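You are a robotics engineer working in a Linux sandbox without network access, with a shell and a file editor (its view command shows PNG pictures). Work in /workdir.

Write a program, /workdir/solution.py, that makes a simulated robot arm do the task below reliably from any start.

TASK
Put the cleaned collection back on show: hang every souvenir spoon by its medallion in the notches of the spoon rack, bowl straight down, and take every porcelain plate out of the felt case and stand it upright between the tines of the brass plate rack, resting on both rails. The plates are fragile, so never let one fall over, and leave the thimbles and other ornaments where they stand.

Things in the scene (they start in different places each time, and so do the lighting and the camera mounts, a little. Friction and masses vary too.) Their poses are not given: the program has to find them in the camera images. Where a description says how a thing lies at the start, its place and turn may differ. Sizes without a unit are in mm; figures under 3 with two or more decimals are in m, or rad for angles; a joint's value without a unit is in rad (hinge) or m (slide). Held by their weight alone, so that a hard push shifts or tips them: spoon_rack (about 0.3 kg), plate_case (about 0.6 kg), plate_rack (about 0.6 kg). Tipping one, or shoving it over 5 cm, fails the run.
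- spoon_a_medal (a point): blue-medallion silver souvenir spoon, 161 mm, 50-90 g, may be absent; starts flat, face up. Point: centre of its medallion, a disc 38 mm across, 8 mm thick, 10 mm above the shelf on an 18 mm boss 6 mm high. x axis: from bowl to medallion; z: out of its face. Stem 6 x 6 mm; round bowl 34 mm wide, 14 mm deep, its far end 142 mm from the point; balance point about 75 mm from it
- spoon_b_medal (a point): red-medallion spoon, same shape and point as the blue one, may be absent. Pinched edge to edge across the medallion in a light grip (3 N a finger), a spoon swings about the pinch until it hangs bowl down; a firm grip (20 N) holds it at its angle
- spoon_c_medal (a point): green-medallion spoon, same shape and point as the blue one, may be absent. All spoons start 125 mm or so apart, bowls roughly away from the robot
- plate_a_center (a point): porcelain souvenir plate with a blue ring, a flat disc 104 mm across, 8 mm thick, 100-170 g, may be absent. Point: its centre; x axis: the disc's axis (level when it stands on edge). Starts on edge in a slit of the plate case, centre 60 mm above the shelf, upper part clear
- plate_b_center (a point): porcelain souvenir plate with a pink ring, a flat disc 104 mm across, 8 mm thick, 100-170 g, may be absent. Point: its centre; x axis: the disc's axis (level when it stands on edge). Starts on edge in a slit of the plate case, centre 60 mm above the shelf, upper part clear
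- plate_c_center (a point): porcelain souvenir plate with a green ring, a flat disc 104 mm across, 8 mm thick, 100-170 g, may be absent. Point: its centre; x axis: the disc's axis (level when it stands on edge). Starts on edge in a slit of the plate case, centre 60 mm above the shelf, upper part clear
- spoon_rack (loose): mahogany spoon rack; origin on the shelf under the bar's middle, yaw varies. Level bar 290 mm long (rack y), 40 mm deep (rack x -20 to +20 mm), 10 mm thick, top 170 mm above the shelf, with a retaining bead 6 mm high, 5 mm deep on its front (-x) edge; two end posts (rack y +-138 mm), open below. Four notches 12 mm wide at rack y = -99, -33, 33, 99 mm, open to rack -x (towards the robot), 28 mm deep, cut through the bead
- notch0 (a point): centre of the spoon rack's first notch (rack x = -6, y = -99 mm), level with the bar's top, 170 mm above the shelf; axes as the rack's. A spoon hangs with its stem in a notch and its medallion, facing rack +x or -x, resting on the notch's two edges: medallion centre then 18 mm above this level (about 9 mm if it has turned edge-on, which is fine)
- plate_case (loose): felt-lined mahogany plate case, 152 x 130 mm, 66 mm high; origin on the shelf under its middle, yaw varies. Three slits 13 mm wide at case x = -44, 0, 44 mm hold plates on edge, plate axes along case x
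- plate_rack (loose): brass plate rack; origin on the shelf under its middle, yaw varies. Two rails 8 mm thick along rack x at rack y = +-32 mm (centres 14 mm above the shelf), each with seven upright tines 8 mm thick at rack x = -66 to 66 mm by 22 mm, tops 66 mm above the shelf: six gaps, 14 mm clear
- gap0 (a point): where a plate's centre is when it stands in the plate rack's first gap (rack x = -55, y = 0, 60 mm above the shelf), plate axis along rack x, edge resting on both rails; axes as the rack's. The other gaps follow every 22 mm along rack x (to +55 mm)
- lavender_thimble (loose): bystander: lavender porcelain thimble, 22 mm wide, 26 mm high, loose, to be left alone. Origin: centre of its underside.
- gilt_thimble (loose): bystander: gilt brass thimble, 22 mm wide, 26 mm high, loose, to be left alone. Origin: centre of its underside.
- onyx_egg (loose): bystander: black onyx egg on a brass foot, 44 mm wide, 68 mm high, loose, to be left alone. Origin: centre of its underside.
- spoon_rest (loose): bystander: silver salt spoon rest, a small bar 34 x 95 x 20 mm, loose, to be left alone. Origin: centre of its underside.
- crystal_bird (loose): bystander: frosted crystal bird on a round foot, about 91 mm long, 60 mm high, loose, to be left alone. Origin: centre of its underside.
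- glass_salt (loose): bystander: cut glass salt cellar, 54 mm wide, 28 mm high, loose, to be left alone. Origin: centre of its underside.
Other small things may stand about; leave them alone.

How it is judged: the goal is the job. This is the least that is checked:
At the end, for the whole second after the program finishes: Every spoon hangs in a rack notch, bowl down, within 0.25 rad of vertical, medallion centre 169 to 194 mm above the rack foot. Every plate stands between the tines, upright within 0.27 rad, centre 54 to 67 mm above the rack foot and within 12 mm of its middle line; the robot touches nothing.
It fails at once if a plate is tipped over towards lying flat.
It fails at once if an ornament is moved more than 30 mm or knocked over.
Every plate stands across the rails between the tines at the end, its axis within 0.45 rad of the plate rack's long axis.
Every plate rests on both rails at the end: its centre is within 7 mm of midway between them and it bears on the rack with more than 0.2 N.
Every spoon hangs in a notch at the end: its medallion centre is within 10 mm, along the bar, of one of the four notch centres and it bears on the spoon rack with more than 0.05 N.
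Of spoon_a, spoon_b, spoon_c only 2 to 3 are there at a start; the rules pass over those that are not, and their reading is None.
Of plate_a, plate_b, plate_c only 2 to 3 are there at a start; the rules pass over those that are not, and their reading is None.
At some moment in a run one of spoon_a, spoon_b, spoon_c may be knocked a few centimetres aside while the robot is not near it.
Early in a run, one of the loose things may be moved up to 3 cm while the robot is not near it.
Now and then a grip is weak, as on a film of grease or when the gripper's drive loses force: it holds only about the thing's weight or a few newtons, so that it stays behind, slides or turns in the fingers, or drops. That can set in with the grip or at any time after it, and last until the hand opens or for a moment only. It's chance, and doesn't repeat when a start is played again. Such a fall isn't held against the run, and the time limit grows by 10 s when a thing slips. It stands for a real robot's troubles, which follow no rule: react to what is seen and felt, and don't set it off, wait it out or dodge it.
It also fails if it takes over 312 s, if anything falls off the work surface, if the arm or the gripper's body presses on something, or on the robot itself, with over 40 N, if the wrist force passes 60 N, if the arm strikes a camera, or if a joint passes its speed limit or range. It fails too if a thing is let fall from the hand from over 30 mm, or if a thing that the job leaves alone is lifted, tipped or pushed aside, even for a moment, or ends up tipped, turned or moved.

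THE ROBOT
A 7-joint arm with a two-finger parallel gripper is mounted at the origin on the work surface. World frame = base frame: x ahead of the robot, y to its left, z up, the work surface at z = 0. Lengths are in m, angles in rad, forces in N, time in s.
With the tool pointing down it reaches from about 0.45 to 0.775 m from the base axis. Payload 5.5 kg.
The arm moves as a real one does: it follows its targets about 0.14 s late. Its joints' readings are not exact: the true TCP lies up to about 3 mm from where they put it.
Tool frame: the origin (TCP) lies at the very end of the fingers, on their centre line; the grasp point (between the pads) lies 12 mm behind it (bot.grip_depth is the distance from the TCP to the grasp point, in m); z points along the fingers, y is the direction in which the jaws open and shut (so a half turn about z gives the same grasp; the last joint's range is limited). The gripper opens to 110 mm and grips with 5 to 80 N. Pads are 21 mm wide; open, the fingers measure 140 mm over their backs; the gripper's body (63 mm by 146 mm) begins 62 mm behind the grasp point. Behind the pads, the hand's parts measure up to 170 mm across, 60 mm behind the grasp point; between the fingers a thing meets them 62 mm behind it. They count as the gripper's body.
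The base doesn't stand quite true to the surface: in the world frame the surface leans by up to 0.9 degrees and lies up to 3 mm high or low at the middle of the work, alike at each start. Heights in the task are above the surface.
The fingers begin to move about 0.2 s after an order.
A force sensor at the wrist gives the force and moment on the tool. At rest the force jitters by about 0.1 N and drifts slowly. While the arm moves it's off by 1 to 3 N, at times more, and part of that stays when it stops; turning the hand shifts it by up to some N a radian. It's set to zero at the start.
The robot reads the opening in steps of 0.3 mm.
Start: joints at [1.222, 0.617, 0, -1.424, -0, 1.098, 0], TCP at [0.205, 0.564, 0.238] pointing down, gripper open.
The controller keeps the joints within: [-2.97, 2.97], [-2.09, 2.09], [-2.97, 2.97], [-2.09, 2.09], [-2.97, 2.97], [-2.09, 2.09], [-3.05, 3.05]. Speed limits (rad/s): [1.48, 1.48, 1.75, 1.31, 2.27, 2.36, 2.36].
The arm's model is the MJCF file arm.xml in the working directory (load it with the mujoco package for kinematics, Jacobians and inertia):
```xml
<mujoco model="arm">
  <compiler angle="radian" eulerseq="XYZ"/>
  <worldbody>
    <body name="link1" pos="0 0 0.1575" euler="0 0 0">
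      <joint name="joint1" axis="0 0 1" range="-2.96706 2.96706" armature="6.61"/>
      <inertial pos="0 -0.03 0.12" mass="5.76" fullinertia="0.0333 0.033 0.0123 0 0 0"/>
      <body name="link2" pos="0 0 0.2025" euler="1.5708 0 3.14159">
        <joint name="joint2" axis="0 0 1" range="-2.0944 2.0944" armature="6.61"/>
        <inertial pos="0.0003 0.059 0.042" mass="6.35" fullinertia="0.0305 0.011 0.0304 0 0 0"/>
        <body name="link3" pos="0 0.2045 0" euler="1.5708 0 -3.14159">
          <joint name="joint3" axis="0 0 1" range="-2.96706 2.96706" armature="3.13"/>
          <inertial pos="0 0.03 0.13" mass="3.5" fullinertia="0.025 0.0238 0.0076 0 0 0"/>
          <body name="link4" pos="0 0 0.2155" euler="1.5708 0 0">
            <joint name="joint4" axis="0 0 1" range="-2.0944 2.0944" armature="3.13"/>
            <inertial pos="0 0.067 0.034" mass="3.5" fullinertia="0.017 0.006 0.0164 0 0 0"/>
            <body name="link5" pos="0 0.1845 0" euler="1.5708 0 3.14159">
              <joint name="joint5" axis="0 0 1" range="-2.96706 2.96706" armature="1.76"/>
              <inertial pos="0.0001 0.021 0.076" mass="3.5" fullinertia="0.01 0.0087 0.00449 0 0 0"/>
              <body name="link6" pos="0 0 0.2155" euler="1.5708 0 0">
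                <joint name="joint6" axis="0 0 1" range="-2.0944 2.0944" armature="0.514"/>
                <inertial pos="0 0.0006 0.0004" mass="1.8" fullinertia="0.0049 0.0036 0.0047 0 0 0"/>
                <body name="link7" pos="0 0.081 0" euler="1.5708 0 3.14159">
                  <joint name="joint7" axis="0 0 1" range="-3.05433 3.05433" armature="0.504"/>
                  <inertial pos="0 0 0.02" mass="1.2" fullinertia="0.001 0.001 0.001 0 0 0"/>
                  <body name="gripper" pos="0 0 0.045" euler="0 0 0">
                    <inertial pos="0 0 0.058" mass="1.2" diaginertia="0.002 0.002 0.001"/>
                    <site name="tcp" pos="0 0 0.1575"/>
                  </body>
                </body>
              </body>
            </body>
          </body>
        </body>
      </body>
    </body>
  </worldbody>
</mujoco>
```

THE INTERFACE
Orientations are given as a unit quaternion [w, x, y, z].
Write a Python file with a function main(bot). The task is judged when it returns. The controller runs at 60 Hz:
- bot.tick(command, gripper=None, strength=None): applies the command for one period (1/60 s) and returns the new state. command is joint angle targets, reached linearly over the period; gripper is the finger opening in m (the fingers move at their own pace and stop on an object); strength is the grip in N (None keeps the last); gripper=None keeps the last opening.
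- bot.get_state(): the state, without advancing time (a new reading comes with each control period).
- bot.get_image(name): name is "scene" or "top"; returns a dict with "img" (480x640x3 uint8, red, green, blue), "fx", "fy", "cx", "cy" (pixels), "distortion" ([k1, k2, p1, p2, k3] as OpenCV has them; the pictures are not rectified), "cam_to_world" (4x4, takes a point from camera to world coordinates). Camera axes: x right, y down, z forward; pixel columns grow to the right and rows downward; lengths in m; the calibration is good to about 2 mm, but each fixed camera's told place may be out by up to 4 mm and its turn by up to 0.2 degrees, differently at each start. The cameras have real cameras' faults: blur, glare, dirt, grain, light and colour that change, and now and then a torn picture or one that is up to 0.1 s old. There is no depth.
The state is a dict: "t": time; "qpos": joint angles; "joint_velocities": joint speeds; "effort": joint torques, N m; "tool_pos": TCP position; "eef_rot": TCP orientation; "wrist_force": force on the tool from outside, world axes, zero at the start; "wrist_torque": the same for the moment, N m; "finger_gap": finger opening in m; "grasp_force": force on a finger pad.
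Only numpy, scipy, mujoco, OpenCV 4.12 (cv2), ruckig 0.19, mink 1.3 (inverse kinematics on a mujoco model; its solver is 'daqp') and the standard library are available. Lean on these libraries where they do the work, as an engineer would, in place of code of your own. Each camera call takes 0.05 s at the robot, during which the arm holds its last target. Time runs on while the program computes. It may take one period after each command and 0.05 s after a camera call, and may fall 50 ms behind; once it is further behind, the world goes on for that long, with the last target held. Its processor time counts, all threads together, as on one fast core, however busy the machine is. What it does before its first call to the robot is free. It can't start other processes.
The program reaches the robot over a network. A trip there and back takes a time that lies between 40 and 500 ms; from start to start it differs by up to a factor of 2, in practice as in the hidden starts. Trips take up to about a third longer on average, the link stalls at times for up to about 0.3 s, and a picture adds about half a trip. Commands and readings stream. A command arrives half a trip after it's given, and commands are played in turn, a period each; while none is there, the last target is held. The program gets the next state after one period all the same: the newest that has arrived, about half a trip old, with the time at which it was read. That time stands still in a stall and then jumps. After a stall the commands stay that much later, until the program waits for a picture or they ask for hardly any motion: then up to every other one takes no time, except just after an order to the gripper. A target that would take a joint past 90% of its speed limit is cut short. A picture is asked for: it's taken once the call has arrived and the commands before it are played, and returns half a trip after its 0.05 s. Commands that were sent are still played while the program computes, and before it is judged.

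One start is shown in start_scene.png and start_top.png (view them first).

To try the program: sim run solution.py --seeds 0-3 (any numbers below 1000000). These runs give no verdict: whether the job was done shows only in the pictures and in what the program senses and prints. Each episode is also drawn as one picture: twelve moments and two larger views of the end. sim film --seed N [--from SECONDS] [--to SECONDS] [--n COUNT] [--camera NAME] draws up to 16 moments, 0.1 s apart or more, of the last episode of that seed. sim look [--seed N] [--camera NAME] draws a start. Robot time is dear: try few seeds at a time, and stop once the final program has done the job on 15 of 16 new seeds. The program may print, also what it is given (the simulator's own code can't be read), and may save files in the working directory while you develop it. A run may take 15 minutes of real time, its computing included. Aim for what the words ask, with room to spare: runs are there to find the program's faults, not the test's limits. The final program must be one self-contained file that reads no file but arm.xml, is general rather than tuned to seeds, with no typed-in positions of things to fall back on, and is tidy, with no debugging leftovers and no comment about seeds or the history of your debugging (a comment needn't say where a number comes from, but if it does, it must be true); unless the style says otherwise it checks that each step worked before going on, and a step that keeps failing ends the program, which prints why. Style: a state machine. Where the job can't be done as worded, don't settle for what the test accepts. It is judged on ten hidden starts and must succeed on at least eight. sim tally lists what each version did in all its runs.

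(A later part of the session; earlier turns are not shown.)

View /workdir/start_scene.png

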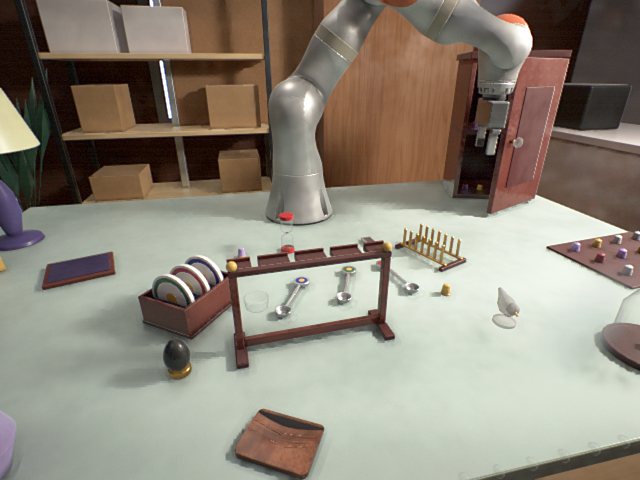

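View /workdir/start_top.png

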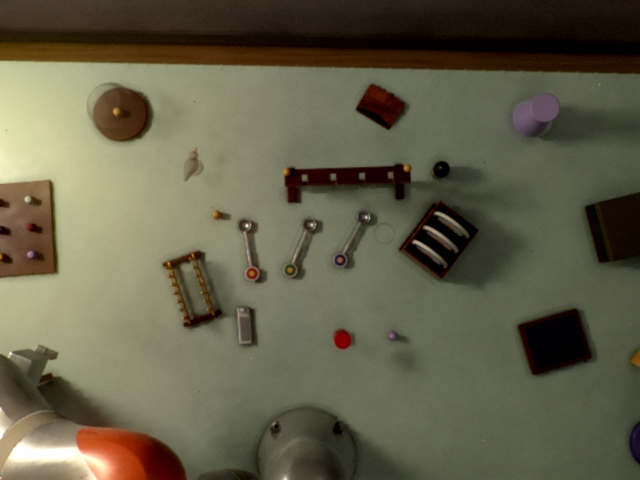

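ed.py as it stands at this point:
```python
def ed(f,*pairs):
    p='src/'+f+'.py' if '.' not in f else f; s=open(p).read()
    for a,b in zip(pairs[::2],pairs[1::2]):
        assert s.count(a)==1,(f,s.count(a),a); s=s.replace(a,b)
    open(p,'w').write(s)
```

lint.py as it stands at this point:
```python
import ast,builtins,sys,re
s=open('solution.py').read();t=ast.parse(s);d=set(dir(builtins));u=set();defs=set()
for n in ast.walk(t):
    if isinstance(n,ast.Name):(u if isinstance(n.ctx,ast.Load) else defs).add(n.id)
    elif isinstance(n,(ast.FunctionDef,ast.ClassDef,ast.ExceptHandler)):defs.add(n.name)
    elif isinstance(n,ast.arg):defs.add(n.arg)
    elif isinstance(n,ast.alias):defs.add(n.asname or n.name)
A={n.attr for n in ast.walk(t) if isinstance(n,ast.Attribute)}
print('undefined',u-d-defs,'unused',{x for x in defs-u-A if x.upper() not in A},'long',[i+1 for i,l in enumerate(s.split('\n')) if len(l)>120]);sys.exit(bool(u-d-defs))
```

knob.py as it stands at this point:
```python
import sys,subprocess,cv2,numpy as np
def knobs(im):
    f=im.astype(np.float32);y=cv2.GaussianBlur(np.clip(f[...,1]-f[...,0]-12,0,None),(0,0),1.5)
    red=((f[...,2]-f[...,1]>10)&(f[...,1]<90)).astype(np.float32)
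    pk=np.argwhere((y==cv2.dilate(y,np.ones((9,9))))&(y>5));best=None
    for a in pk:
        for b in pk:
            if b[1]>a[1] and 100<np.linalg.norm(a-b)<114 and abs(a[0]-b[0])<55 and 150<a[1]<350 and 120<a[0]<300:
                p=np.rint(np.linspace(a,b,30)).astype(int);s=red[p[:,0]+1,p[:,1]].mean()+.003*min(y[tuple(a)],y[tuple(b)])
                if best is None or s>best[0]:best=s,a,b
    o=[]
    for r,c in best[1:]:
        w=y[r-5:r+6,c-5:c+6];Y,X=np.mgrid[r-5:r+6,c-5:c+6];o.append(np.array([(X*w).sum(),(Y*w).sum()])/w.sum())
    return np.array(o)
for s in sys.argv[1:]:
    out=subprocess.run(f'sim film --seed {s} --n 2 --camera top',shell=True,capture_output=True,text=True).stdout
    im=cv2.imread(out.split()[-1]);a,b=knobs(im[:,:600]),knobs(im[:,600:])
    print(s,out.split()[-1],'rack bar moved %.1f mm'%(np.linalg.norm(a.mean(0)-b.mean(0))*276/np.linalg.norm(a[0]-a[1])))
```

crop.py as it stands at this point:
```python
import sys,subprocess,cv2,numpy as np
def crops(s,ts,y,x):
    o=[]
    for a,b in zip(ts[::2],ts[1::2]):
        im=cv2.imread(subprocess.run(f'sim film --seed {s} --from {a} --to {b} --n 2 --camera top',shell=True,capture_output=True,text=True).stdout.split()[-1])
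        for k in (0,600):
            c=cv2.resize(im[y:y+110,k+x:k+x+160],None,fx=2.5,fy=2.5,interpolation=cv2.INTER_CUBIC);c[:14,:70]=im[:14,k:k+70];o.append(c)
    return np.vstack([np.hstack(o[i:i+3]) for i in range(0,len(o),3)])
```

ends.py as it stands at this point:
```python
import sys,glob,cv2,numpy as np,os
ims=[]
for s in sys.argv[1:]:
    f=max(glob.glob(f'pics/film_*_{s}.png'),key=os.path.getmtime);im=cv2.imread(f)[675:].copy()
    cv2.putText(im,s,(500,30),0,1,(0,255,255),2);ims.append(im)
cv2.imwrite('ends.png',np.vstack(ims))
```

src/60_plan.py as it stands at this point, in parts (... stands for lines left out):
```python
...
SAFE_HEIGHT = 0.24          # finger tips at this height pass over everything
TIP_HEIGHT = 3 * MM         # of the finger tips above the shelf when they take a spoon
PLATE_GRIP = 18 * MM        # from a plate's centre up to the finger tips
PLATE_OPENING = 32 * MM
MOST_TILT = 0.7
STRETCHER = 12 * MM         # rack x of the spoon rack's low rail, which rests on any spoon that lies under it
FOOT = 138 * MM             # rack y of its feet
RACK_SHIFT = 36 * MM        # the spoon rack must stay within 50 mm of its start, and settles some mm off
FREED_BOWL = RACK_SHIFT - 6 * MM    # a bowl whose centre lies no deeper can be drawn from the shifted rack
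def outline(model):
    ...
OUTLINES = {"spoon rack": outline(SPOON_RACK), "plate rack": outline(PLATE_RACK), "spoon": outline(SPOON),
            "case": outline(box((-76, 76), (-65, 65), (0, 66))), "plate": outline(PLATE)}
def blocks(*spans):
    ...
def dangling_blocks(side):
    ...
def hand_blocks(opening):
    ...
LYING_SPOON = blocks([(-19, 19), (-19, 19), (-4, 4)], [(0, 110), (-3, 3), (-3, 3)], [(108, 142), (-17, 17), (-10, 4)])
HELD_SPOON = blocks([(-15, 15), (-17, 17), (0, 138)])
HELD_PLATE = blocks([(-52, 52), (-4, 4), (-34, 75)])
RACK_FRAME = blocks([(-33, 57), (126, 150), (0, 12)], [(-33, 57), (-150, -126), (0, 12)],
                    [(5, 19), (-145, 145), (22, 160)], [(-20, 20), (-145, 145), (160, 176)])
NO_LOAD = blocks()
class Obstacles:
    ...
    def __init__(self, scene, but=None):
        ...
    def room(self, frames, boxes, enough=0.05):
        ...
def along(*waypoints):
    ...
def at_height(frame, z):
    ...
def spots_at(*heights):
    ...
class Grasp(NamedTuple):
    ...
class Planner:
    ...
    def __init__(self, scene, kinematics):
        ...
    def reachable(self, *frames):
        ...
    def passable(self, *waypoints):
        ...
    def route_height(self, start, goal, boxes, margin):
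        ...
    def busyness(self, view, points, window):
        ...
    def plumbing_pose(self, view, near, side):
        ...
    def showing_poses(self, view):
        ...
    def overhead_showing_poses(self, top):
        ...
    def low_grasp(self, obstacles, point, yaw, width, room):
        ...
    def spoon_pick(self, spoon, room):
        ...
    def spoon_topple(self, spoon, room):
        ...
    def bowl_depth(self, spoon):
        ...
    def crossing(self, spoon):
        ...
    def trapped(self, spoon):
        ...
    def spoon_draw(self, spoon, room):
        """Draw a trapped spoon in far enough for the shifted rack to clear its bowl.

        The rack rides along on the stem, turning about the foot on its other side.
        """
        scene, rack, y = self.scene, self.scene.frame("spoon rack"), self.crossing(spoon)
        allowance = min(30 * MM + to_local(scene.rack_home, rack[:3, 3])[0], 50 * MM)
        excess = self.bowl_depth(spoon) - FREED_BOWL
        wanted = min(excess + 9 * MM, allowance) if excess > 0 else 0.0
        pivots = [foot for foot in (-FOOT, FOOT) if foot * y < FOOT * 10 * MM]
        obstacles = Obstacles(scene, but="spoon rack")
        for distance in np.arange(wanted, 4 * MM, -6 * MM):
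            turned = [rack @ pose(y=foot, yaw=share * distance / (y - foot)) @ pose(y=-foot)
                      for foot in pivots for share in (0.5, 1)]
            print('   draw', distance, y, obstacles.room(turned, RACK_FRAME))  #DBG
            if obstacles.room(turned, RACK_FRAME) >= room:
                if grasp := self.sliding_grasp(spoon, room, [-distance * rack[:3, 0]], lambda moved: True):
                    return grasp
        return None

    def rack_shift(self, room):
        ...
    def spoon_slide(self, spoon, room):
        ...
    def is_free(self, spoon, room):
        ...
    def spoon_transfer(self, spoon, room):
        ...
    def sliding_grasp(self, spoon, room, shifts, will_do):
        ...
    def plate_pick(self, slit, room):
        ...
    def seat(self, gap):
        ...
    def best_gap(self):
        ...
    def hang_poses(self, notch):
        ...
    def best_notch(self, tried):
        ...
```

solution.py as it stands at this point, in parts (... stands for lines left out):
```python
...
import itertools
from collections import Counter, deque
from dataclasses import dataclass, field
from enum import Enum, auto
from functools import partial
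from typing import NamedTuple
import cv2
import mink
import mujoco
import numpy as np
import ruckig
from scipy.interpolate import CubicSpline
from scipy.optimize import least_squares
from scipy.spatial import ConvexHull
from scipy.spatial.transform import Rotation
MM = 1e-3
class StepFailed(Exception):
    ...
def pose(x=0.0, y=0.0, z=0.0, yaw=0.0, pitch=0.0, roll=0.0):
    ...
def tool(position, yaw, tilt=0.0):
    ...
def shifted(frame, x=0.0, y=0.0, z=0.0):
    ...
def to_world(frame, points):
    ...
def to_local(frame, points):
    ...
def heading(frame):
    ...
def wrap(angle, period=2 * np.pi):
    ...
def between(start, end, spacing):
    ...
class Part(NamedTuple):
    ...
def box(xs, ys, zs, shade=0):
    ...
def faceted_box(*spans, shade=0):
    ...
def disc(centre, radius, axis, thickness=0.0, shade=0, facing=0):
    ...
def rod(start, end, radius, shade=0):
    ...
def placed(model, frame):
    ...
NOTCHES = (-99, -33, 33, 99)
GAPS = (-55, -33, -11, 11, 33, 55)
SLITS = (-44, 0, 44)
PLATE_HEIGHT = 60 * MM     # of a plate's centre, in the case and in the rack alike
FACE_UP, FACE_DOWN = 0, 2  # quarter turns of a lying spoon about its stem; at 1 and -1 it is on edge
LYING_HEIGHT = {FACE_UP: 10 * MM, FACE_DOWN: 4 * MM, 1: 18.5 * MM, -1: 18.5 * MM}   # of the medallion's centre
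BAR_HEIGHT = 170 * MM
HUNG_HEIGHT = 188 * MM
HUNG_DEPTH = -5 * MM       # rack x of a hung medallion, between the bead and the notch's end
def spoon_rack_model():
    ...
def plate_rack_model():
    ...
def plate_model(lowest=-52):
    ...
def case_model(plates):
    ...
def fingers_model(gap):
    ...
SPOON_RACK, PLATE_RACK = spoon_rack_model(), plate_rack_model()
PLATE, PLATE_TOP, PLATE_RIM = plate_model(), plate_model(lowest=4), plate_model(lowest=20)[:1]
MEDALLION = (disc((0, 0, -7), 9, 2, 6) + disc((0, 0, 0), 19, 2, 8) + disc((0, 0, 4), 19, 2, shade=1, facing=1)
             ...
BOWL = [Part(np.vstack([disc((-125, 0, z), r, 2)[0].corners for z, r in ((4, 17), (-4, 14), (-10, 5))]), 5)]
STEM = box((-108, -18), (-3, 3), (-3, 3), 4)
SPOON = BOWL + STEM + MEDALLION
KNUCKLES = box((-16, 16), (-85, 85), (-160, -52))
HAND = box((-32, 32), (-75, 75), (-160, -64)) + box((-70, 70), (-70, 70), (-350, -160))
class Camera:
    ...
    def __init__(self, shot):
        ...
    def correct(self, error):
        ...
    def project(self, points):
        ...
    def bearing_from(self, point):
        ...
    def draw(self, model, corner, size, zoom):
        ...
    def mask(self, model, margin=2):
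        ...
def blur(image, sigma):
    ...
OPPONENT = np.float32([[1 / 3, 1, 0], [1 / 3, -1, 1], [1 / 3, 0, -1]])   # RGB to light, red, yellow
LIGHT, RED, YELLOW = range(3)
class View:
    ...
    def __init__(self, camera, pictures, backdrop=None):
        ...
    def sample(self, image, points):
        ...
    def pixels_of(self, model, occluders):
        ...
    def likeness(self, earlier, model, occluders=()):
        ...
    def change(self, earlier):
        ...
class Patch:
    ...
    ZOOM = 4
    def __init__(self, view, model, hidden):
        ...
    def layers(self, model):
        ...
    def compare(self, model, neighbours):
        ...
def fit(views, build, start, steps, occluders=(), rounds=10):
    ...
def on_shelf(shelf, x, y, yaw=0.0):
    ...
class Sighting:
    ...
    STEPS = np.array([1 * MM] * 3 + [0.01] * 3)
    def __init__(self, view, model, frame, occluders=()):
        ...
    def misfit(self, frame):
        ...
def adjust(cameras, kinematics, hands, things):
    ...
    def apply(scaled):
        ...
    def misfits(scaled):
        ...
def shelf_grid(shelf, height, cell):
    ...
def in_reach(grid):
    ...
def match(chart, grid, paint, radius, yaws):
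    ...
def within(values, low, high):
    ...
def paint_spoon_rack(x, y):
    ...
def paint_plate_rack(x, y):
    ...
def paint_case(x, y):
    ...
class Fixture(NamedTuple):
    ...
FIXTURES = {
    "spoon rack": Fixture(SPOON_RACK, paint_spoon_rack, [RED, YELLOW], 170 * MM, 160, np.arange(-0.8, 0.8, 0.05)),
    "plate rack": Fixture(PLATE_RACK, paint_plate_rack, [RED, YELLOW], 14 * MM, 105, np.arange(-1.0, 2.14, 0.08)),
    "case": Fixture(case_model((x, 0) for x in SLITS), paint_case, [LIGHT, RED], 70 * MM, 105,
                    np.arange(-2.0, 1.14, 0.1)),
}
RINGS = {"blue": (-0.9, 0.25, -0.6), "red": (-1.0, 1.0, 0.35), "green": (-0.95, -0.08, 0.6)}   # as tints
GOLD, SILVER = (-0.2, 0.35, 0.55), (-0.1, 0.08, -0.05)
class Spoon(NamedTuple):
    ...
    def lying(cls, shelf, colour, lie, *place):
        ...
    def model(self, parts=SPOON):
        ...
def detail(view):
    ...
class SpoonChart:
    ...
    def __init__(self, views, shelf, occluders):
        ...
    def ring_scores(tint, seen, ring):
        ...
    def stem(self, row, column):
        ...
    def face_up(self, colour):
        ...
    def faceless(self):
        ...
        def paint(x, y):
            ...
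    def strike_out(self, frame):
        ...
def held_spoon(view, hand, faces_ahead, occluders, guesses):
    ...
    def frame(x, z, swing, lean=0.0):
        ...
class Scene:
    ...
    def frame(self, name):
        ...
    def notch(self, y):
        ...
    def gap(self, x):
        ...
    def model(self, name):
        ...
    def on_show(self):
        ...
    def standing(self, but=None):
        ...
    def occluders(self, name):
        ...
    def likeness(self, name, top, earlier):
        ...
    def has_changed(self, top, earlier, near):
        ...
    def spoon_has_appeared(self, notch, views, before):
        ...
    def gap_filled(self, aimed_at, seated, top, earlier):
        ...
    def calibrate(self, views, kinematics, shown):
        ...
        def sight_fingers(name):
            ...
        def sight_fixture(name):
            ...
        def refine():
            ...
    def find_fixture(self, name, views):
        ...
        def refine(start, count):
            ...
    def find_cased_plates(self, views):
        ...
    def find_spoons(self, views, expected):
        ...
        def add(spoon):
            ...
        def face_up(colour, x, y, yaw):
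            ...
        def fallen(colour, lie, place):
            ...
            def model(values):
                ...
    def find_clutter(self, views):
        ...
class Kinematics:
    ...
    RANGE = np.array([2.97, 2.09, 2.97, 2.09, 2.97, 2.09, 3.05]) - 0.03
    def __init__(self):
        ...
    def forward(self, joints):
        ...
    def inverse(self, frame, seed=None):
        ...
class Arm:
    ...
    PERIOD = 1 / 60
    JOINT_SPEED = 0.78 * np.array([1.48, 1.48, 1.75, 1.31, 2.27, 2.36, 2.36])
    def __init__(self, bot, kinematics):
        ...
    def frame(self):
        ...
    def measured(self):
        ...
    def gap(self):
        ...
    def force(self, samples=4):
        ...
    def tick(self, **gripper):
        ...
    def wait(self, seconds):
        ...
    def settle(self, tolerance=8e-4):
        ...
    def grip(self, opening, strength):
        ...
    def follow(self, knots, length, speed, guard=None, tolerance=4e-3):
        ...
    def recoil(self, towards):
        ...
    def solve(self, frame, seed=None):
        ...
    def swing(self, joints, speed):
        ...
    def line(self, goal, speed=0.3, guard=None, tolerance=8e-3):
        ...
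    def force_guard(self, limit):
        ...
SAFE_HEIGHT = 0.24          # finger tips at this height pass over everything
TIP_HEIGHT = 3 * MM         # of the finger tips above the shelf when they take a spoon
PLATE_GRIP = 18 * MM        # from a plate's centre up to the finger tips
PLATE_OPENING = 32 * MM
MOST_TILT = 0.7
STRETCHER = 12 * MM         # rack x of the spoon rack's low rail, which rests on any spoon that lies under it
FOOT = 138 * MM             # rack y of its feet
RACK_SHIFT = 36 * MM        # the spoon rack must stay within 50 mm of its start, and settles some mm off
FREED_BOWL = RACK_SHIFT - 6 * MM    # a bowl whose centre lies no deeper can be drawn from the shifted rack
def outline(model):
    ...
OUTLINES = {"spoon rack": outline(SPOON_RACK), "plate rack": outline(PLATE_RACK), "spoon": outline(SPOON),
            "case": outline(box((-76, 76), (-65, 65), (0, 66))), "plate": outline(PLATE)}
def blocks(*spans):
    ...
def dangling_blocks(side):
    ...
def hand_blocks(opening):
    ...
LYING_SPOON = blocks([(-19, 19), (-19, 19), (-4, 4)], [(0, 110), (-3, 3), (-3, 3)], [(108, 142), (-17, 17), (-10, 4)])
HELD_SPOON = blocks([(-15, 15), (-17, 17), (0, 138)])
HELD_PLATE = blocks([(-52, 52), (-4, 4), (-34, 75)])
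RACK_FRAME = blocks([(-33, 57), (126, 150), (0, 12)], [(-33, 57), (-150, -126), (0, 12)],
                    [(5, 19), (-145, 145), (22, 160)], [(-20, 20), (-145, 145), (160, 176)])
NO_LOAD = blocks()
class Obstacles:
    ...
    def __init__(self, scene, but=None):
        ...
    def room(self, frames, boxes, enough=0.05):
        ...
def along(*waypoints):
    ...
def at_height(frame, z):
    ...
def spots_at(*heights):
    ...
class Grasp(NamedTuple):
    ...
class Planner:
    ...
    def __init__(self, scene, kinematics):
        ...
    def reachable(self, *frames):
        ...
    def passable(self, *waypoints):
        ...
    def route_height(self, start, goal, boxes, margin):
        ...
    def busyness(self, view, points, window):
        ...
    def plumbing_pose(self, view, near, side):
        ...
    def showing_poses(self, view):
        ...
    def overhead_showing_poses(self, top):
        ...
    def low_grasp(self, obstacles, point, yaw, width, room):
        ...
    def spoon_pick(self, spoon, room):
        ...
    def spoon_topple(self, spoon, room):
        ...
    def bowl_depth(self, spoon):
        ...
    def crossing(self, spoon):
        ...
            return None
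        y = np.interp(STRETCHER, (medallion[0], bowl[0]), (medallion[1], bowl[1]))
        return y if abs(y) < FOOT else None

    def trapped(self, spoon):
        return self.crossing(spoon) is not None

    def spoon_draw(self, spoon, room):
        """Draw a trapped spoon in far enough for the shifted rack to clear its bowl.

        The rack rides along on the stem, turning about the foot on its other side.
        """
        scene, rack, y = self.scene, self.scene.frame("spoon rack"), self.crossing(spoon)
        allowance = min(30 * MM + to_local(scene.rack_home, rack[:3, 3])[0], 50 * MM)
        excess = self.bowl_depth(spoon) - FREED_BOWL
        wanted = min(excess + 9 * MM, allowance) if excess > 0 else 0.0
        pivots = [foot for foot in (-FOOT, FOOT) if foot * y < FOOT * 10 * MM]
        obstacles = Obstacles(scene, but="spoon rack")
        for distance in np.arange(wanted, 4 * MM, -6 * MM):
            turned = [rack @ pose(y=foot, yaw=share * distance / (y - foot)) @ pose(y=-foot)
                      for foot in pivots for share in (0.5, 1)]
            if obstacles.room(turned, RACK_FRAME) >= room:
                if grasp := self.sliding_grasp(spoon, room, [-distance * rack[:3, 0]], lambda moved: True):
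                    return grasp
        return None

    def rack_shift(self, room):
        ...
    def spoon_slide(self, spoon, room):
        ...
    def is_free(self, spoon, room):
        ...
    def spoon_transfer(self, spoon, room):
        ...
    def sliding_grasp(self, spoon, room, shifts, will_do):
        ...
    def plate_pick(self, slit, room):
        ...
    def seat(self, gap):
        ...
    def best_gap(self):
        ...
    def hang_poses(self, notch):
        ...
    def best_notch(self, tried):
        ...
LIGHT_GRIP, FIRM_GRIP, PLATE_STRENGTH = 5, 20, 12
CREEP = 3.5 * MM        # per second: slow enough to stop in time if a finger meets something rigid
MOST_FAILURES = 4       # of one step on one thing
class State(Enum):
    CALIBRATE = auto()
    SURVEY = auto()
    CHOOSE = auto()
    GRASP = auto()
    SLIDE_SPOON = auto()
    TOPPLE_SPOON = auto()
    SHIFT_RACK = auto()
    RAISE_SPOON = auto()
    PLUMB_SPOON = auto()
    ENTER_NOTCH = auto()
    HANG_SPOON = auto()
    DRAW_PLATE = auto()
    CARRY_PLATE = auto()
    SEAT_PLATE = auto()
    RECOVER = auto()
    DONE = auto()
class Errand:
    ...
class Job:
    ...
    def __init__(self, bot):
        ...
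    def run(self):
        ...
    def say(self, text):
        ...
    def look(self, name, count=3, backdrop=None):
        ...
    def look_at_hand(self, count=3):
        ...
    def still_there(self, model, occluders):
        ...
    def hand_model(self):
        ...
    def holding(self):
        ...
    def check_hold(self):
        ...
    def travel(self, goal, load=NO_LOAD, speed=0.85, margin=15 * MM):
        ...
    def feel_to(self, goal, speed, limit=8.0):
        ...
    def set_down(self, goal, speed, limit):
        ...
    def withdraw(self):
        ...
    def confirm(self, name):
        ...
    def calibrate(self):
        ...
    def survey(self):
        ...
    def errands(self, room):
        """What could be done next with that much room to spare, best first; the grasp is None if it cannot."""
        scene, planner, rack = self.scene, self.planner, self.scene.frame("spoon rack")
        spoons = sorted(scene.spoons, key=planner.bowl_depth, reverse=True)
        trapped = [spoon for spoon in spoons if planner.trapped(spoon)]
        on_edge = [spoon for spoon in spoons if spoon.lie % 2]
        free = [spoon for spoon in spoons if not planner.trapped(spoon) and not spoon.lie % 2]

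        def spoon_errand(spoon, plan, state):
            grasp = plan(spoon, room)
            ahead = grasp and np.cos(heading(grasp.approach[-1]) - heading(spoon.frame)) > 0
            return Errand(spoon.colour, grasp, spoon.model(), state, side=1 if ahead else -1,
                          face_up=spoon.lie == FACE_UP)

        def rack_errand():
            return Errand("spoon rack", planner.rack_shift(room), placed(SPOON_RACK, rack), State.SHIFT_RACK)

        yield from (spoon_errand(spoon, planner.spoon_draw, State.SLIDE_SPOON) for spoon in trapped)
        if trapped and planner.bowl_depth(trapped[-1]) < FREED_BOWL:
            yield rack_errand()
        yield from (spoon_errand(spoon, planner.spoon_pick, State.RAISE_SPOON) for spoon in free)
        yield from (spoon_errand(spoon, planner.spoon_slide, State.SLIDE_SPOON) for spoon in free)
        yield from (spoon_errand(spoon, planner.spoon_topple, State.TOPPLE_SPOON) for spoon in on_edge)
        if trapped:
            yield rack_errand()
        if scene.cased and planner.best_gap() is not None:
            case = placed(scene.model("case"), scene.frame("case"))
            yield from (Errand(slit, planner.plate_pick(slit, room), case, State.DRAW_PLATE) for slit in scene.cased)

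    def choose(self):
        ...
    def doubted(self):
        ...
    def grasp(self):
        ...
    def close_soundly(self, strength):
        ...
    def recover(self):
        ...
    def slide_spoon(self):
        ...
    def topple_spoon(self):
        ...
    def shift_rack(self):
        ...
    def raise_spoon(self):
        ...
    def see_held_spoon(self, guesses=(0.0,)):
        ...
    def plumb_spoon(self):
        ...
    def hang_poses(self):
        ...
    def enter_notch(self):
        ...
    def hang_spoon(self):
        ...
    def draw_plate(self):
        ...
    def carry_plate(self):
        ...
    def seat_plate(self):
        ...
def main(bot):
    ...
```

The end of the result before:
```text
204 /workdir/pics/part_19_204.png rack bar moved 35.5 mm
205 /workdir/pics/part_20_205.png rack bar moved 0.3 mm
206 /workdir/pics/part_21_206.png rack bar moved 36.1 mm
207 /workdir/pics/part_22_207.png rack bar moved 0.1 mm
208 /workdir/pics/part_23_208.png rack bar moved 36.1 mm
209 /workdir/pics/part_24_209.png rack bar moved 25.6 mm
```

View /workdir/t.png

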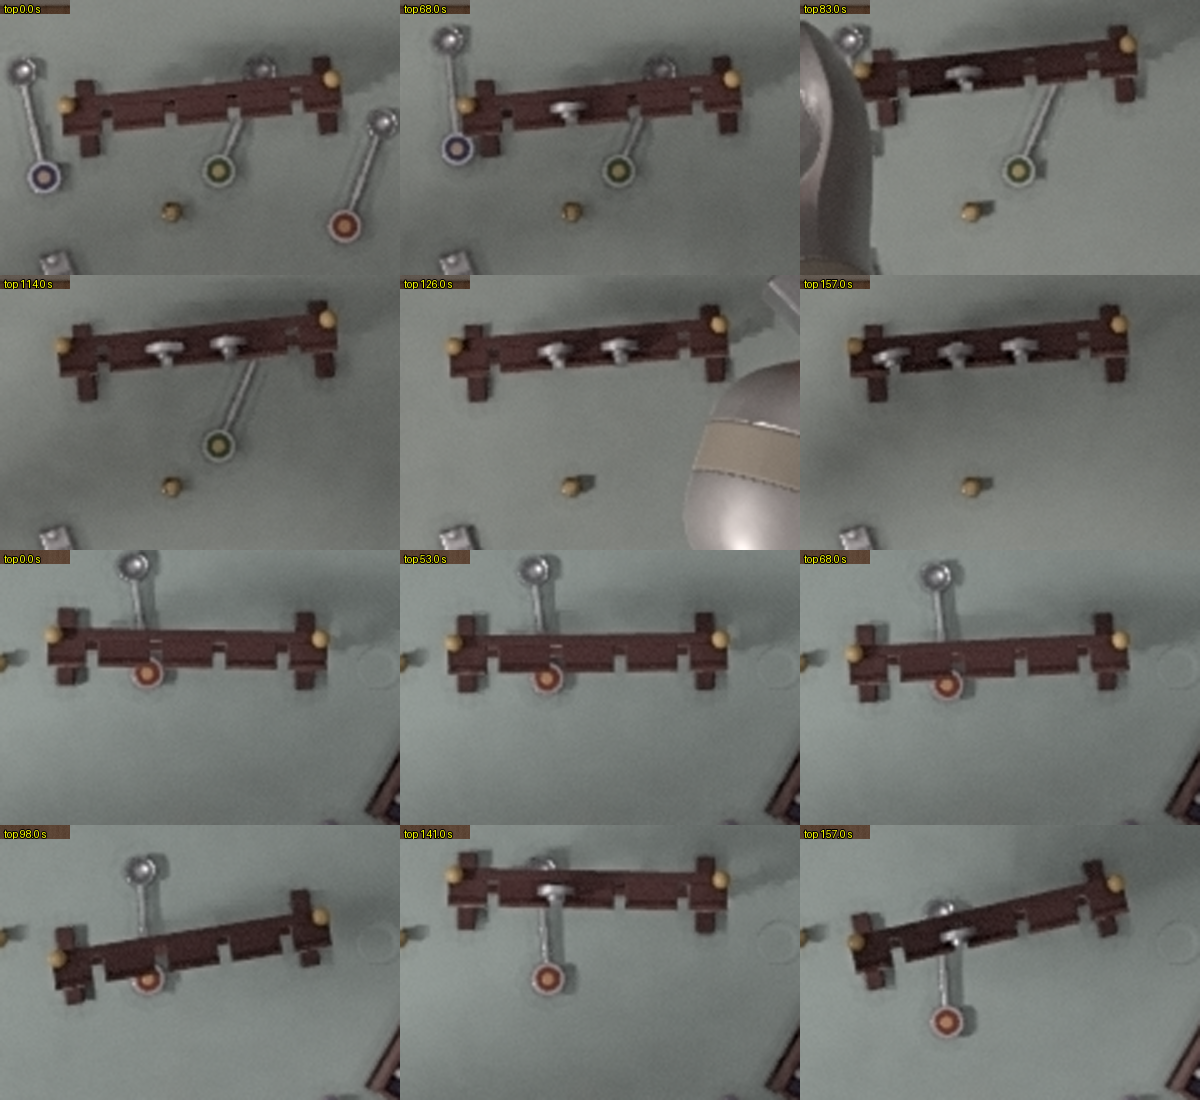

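```bash
cd /workdir && python - <<'E'
from ed import ed
ed('60_plan','''    def spoon_draw(self, spoon, room):
        """Draw a trapped spoon in far enough for the shifted rack to clear its bowl.
''','''    def spoon_draw(self, spoon, room, least=4 * MM):
        """Draw a trapped spoon in far enough for the shifted rack to clear its bowl, or else by `least` or more.
''','''np.arange(wanted, 4 * MM, -6 * MM)''','''np.arange(wanted, np.clip(excess, 4 * MM, least), -4 * MM)''',
'''            print('   draw', distance, y, obstacles.room(turned, RACK_FRAME))  #DBG
''','')
ed('70_job','''        yield from (spoon_errand(spoon, planner.spoon_draw, State.SLIDE_SPOON) for spoon in trapped)
''','''        long_draw = partial(planner.spoon_draw, least=18 * MM)
        yield from (spoon_errand(spoon, long_draw, State.SLIDE_SPOON) for spoon in trapped)
''','''        if trapped:
            yield rack_errand()
''','''        if trapped:
            yield rack_errand()
        yield from (spoon_errand(spoon, planner.spoon_draw, State.SLIDE_SPOON) for spoon in trapped)
''')
E
cat src/*.py | grep -v '#DBG' > solution.py; python lint.py; sim run solution.py --seeds 208 | sed 's/(forces smoothed.*limit)//'; python knob.py 208;  python -c "
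from crop import *
cv2.imwrite('t.png',crops(209,[0,2,4,8,14,37],140,205))"
```

View /workdir/t.png

```text
undefined set() unused {'_', '__init__', 'main'} long []
seed 208: ran (260.82 s, 21.06 s of it while the program computed)
  peaks : {'wrist_N': 17.51, 'joint_speed': 0.78}
  printed:
     64.6 s  the green spoon hangs in the notch at 33 mm
     77.7 s  moved the spoon rack to free a spoon that lay under it
     94.7 s  moved the red spoon to where it has more room
    110.8 s  moved the spoon rack to free a spoon that lay under it
    126.6 s  moved the red spoon to where it has more room
    141.2 s  moved the spoon rack to free a spoon that lay under it
    177.7 s  the red spoon hangs in the notch at -33 mm
    199.3 s  a plate stands in the gap at 55 mm
    209.2 s  DRAW_PLATE failed: the thing is not in the hand (opening 0.6 mm)
    235.1 s  a plate stands in the gap at -55 mm
    257.1 s  a plate stands in the gap at 11 mm
    257.1 s  done: 2 spoons hang and 3 plates stand
seed 208 drawn, picture: /workdir/pics/film_99_208.png
1 run
208 /workdir/pics/part_31_208.png rack bar moved 35.8 mm
```

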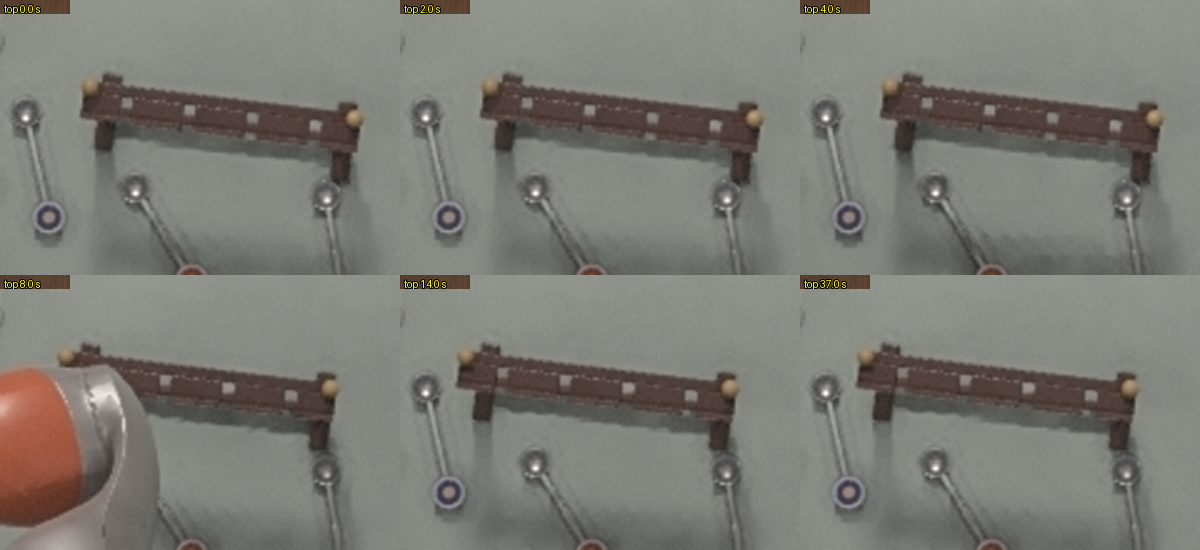

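```bash
cd /workdir && md5sum solution.py; sim run solution.py --seeds 210-215 | sed 's/(forces smoothed.*limit)//' | tee f1.log | grep -v -e drawn -e printed:; python ends.py 210 211 212; cp ends.png e1.png; python ends.py 213 214 215; sim tally | tail -1; python knob.py 210 211 212 213 214 215
```

View /workdir/e1.png

View /workdir/ends.png

```text
8e21db36617efa4c73362f585fabba39  solution.py
seed 210: ran (186.33 s, 13.92 s of it while the program computed)
  peaks : {'wrist_N': 14.83, 'joint_speed': 0.78}
     64.2 s  the green spoon hangs in the notch at -33 mm
    100.4 s  the red spoon hangs in the notch at 33 mm
    110.4 s  DRAW_PLATE failed: the thing is not in the hand (opening 0.6 mm)
    138.5 s  a plate stands in the gap at 55 mm
    160.5 s  a plate stands in the gap at -55 mm
    182.7 s  a plate stands in the gap at 11 mm
    182.7 s  done: 2 spoons hang and 3 plates stand
seed 211: ran (206.04 s, 13.76 s of it while the program computed)
  peaks : {'wrist_N': 24.84, 'joint_speed': 0.78}
     69.4 s  the red spoon hangs in the notch at 33 mm
    100.8 s  the blue spoon hangs in the notch at -33 mm
    132.3 s  the green spoon hangs in the notch at 99 mm
    154.6 s  a plate stands in the gap at 55 mm
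    164.4 s  the grip is weak; taking hold again
    179.2 s  a plate stands in the gap at -55 mm
    202.0 s  a plate stands in the gap at 11 mm
    202.0 s  done: 3 spoons hang and 3 plates stand
seed 212: ran (171.93 s, 13.46 s of it while the program computed)
  peaks : {'wrist_N': 9.94, 'joint_speed': 0.78}
     48.8 s  the grip is weak; taking hold again
     50.2 s  the grip is weak; taking hold again
     70.4 s  the red spoon hangs in the notch at -33 mm
     99.1 s  the green spoon hangs in the notch at 33 mm
    123.1 s  a plate stands in the gap at 55 mm
    145.4 s  a plate stands in the gap at -55 mm
    168.0 s  a plate stands in the gap at 11 mm
    168.0 s  done: 2 spoons hang and 3 plates stand
seed 213: ran (202.47 s, 15.51 s of it while the program computed)
  peaks : {'wrist_N': 9.94, 'joint_speed': 0.78}
     61.9 s  the blue spoon hangs in the notch at 33 mm
     90.7 s  the red spoon hangs in the notch at -33 mm
    104.3 s  moved the green spoon to where it has more room
    132.8 s  the green spoon hangs in the notch at 99 mm
    154.6 s  a plate stands in the gap at 55 mm
    176.0 s  a plate stands in the gap at -55 mm
    198.6 s  a plate stands in the gap at 11 mm
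    198.6 s  done: 3 spoons hang and 3 plates stand
seed 214: ran (182.22 s, 12.65 s of it while the program computed)
  peaks : {'wrist_N': 12.03, 'joint_speed': 0.78}
     61.4 s  the blue spoon hangs in the notch at 33 mm
     75.1 s  moved the red spoon to where it has more room
    110.3 s  the red spoon hangs in the notch at -33 mm
    133.0 s  a plate stands in the gap at 55 mm
    155.4 s  a plate stands in the gap at -55 mm
    178.5 s  a plate stands in the gap at 11 mm
    178.5 s  done: 2 spoons hang and 3 plates stand
seed 215: ran (211.87 s, 13.11 s of it while the program computed)
  peaks : {'wrist_N': 12.0, 'joint_speed': 0.78}
     47.4 s  moved the red spoon to where it has more room
     62.5 s  moved the spoon rack to free a spoon that lay under it
     95.9 s  the red spoon hangs in the notch at 33 mm
    109.3 s  moved the blue spoon to where it has more room
    140.5 s  the blue spoon hangs in the notch at -33 mm
    162.6 s  a plate stands in the gap at 55 mm
    171.2 s  the grip is weak; taking hold again
    185.4 s  a plate stands in the gap at -55 mm
    208.2 s  a plate stands in the gap at 11 mm
    208.2 s  done: 2 spoons hang and 3 plates stand
6 run
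version 19, solution.py as it stands: 7 runs, on seeds 208,210-215; peak wrist force 25 N, highest fall 0 mm, largest shift of a thing to be left alone 6 mm
210 /workdir/pics/part_35_210.png rack bar moved 0.0 mm
211 /workdir/pics/part_36_211.png rack bar moved 0.1 mm
212 /workdir/pics/part_37_212.png rack bar moved 0.0 mm
213 /workdir/pics/part_38_213.png rack bar moved 0.1 mm
214 /workdir/pics/part_39_214.png rack bar moved 0.1 mm
215 /workdir/pics/part_40_215.png rack bar moved 36.0 mm
```

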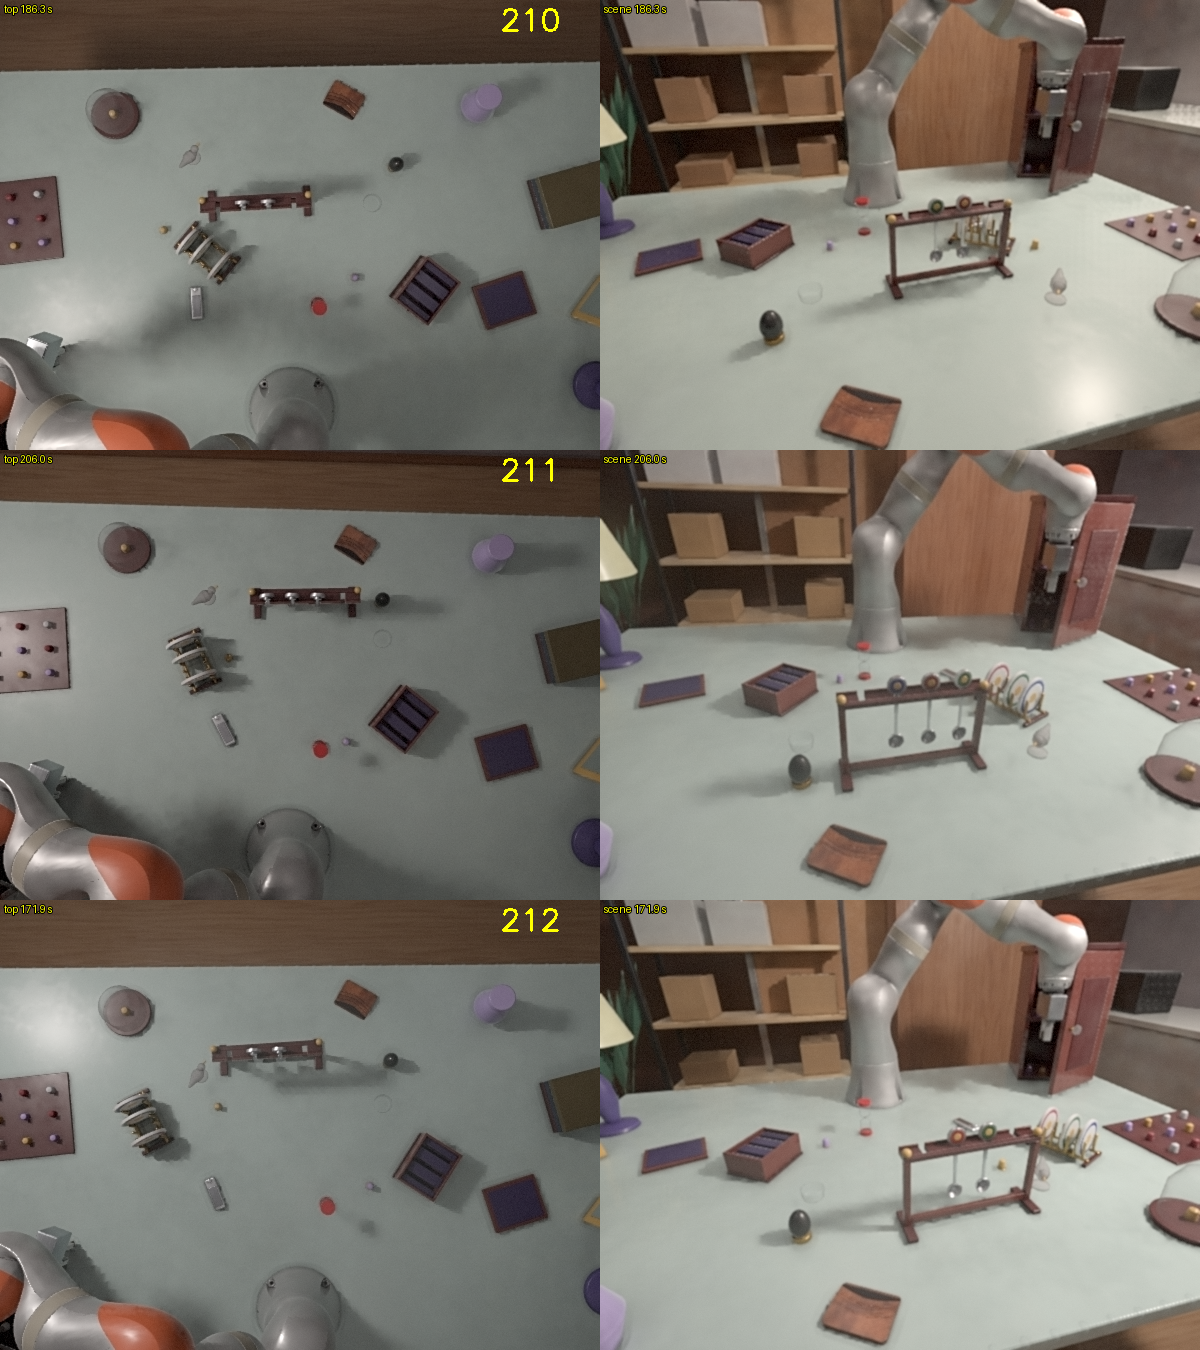

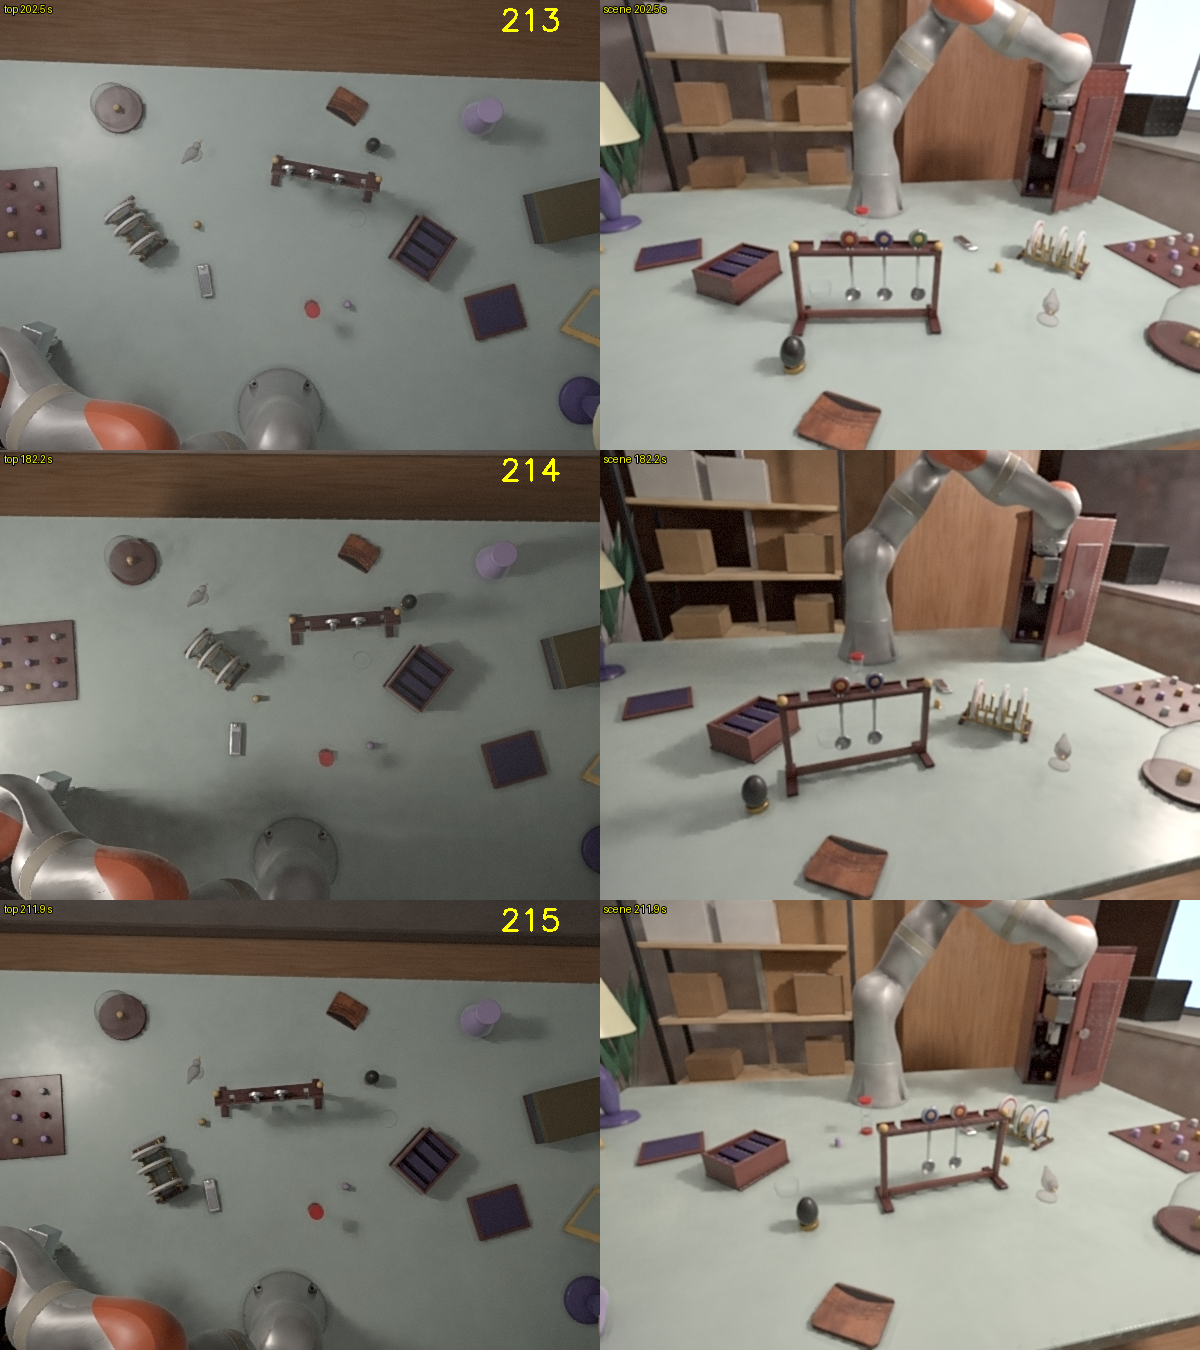

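```bash
cd /workdir && cat > ov.py <<'E'
import sys,glob,cv2,numpy as np,os
o=[]
for s in sys.argv[1:]:
    im=cv2.imread(max(glob.glob(f'pics/part_*_{s}.png'),key=os.path.getmtime),0).astype(np.float32)
    a,b=[(x/cv2.GaussianBlur(x,(0,0),6)-1)*300+140 for x in (im[:,:600],im[:,600:])]
    c=cv2.resize(np.dstack([b,b,a])[115:345,140:440],None,fx=2,fy=2,interpolation=cv2.INTER_CUBIC).clip(0,255).astype(np.uint8)
    cv2.putText(c,s,(5,25),0,.8,(0,255,255),2);o.append(c)
if len(o)%2:o.append(o[0]*0)
cv2.imwrite('t.png',np.vstack([np.hstack(o[i:i+2]) for i in range(0,len(o),2)]))
E
python ov.py 208 210 211 212 213 214 215
```

View /workdir/t.png

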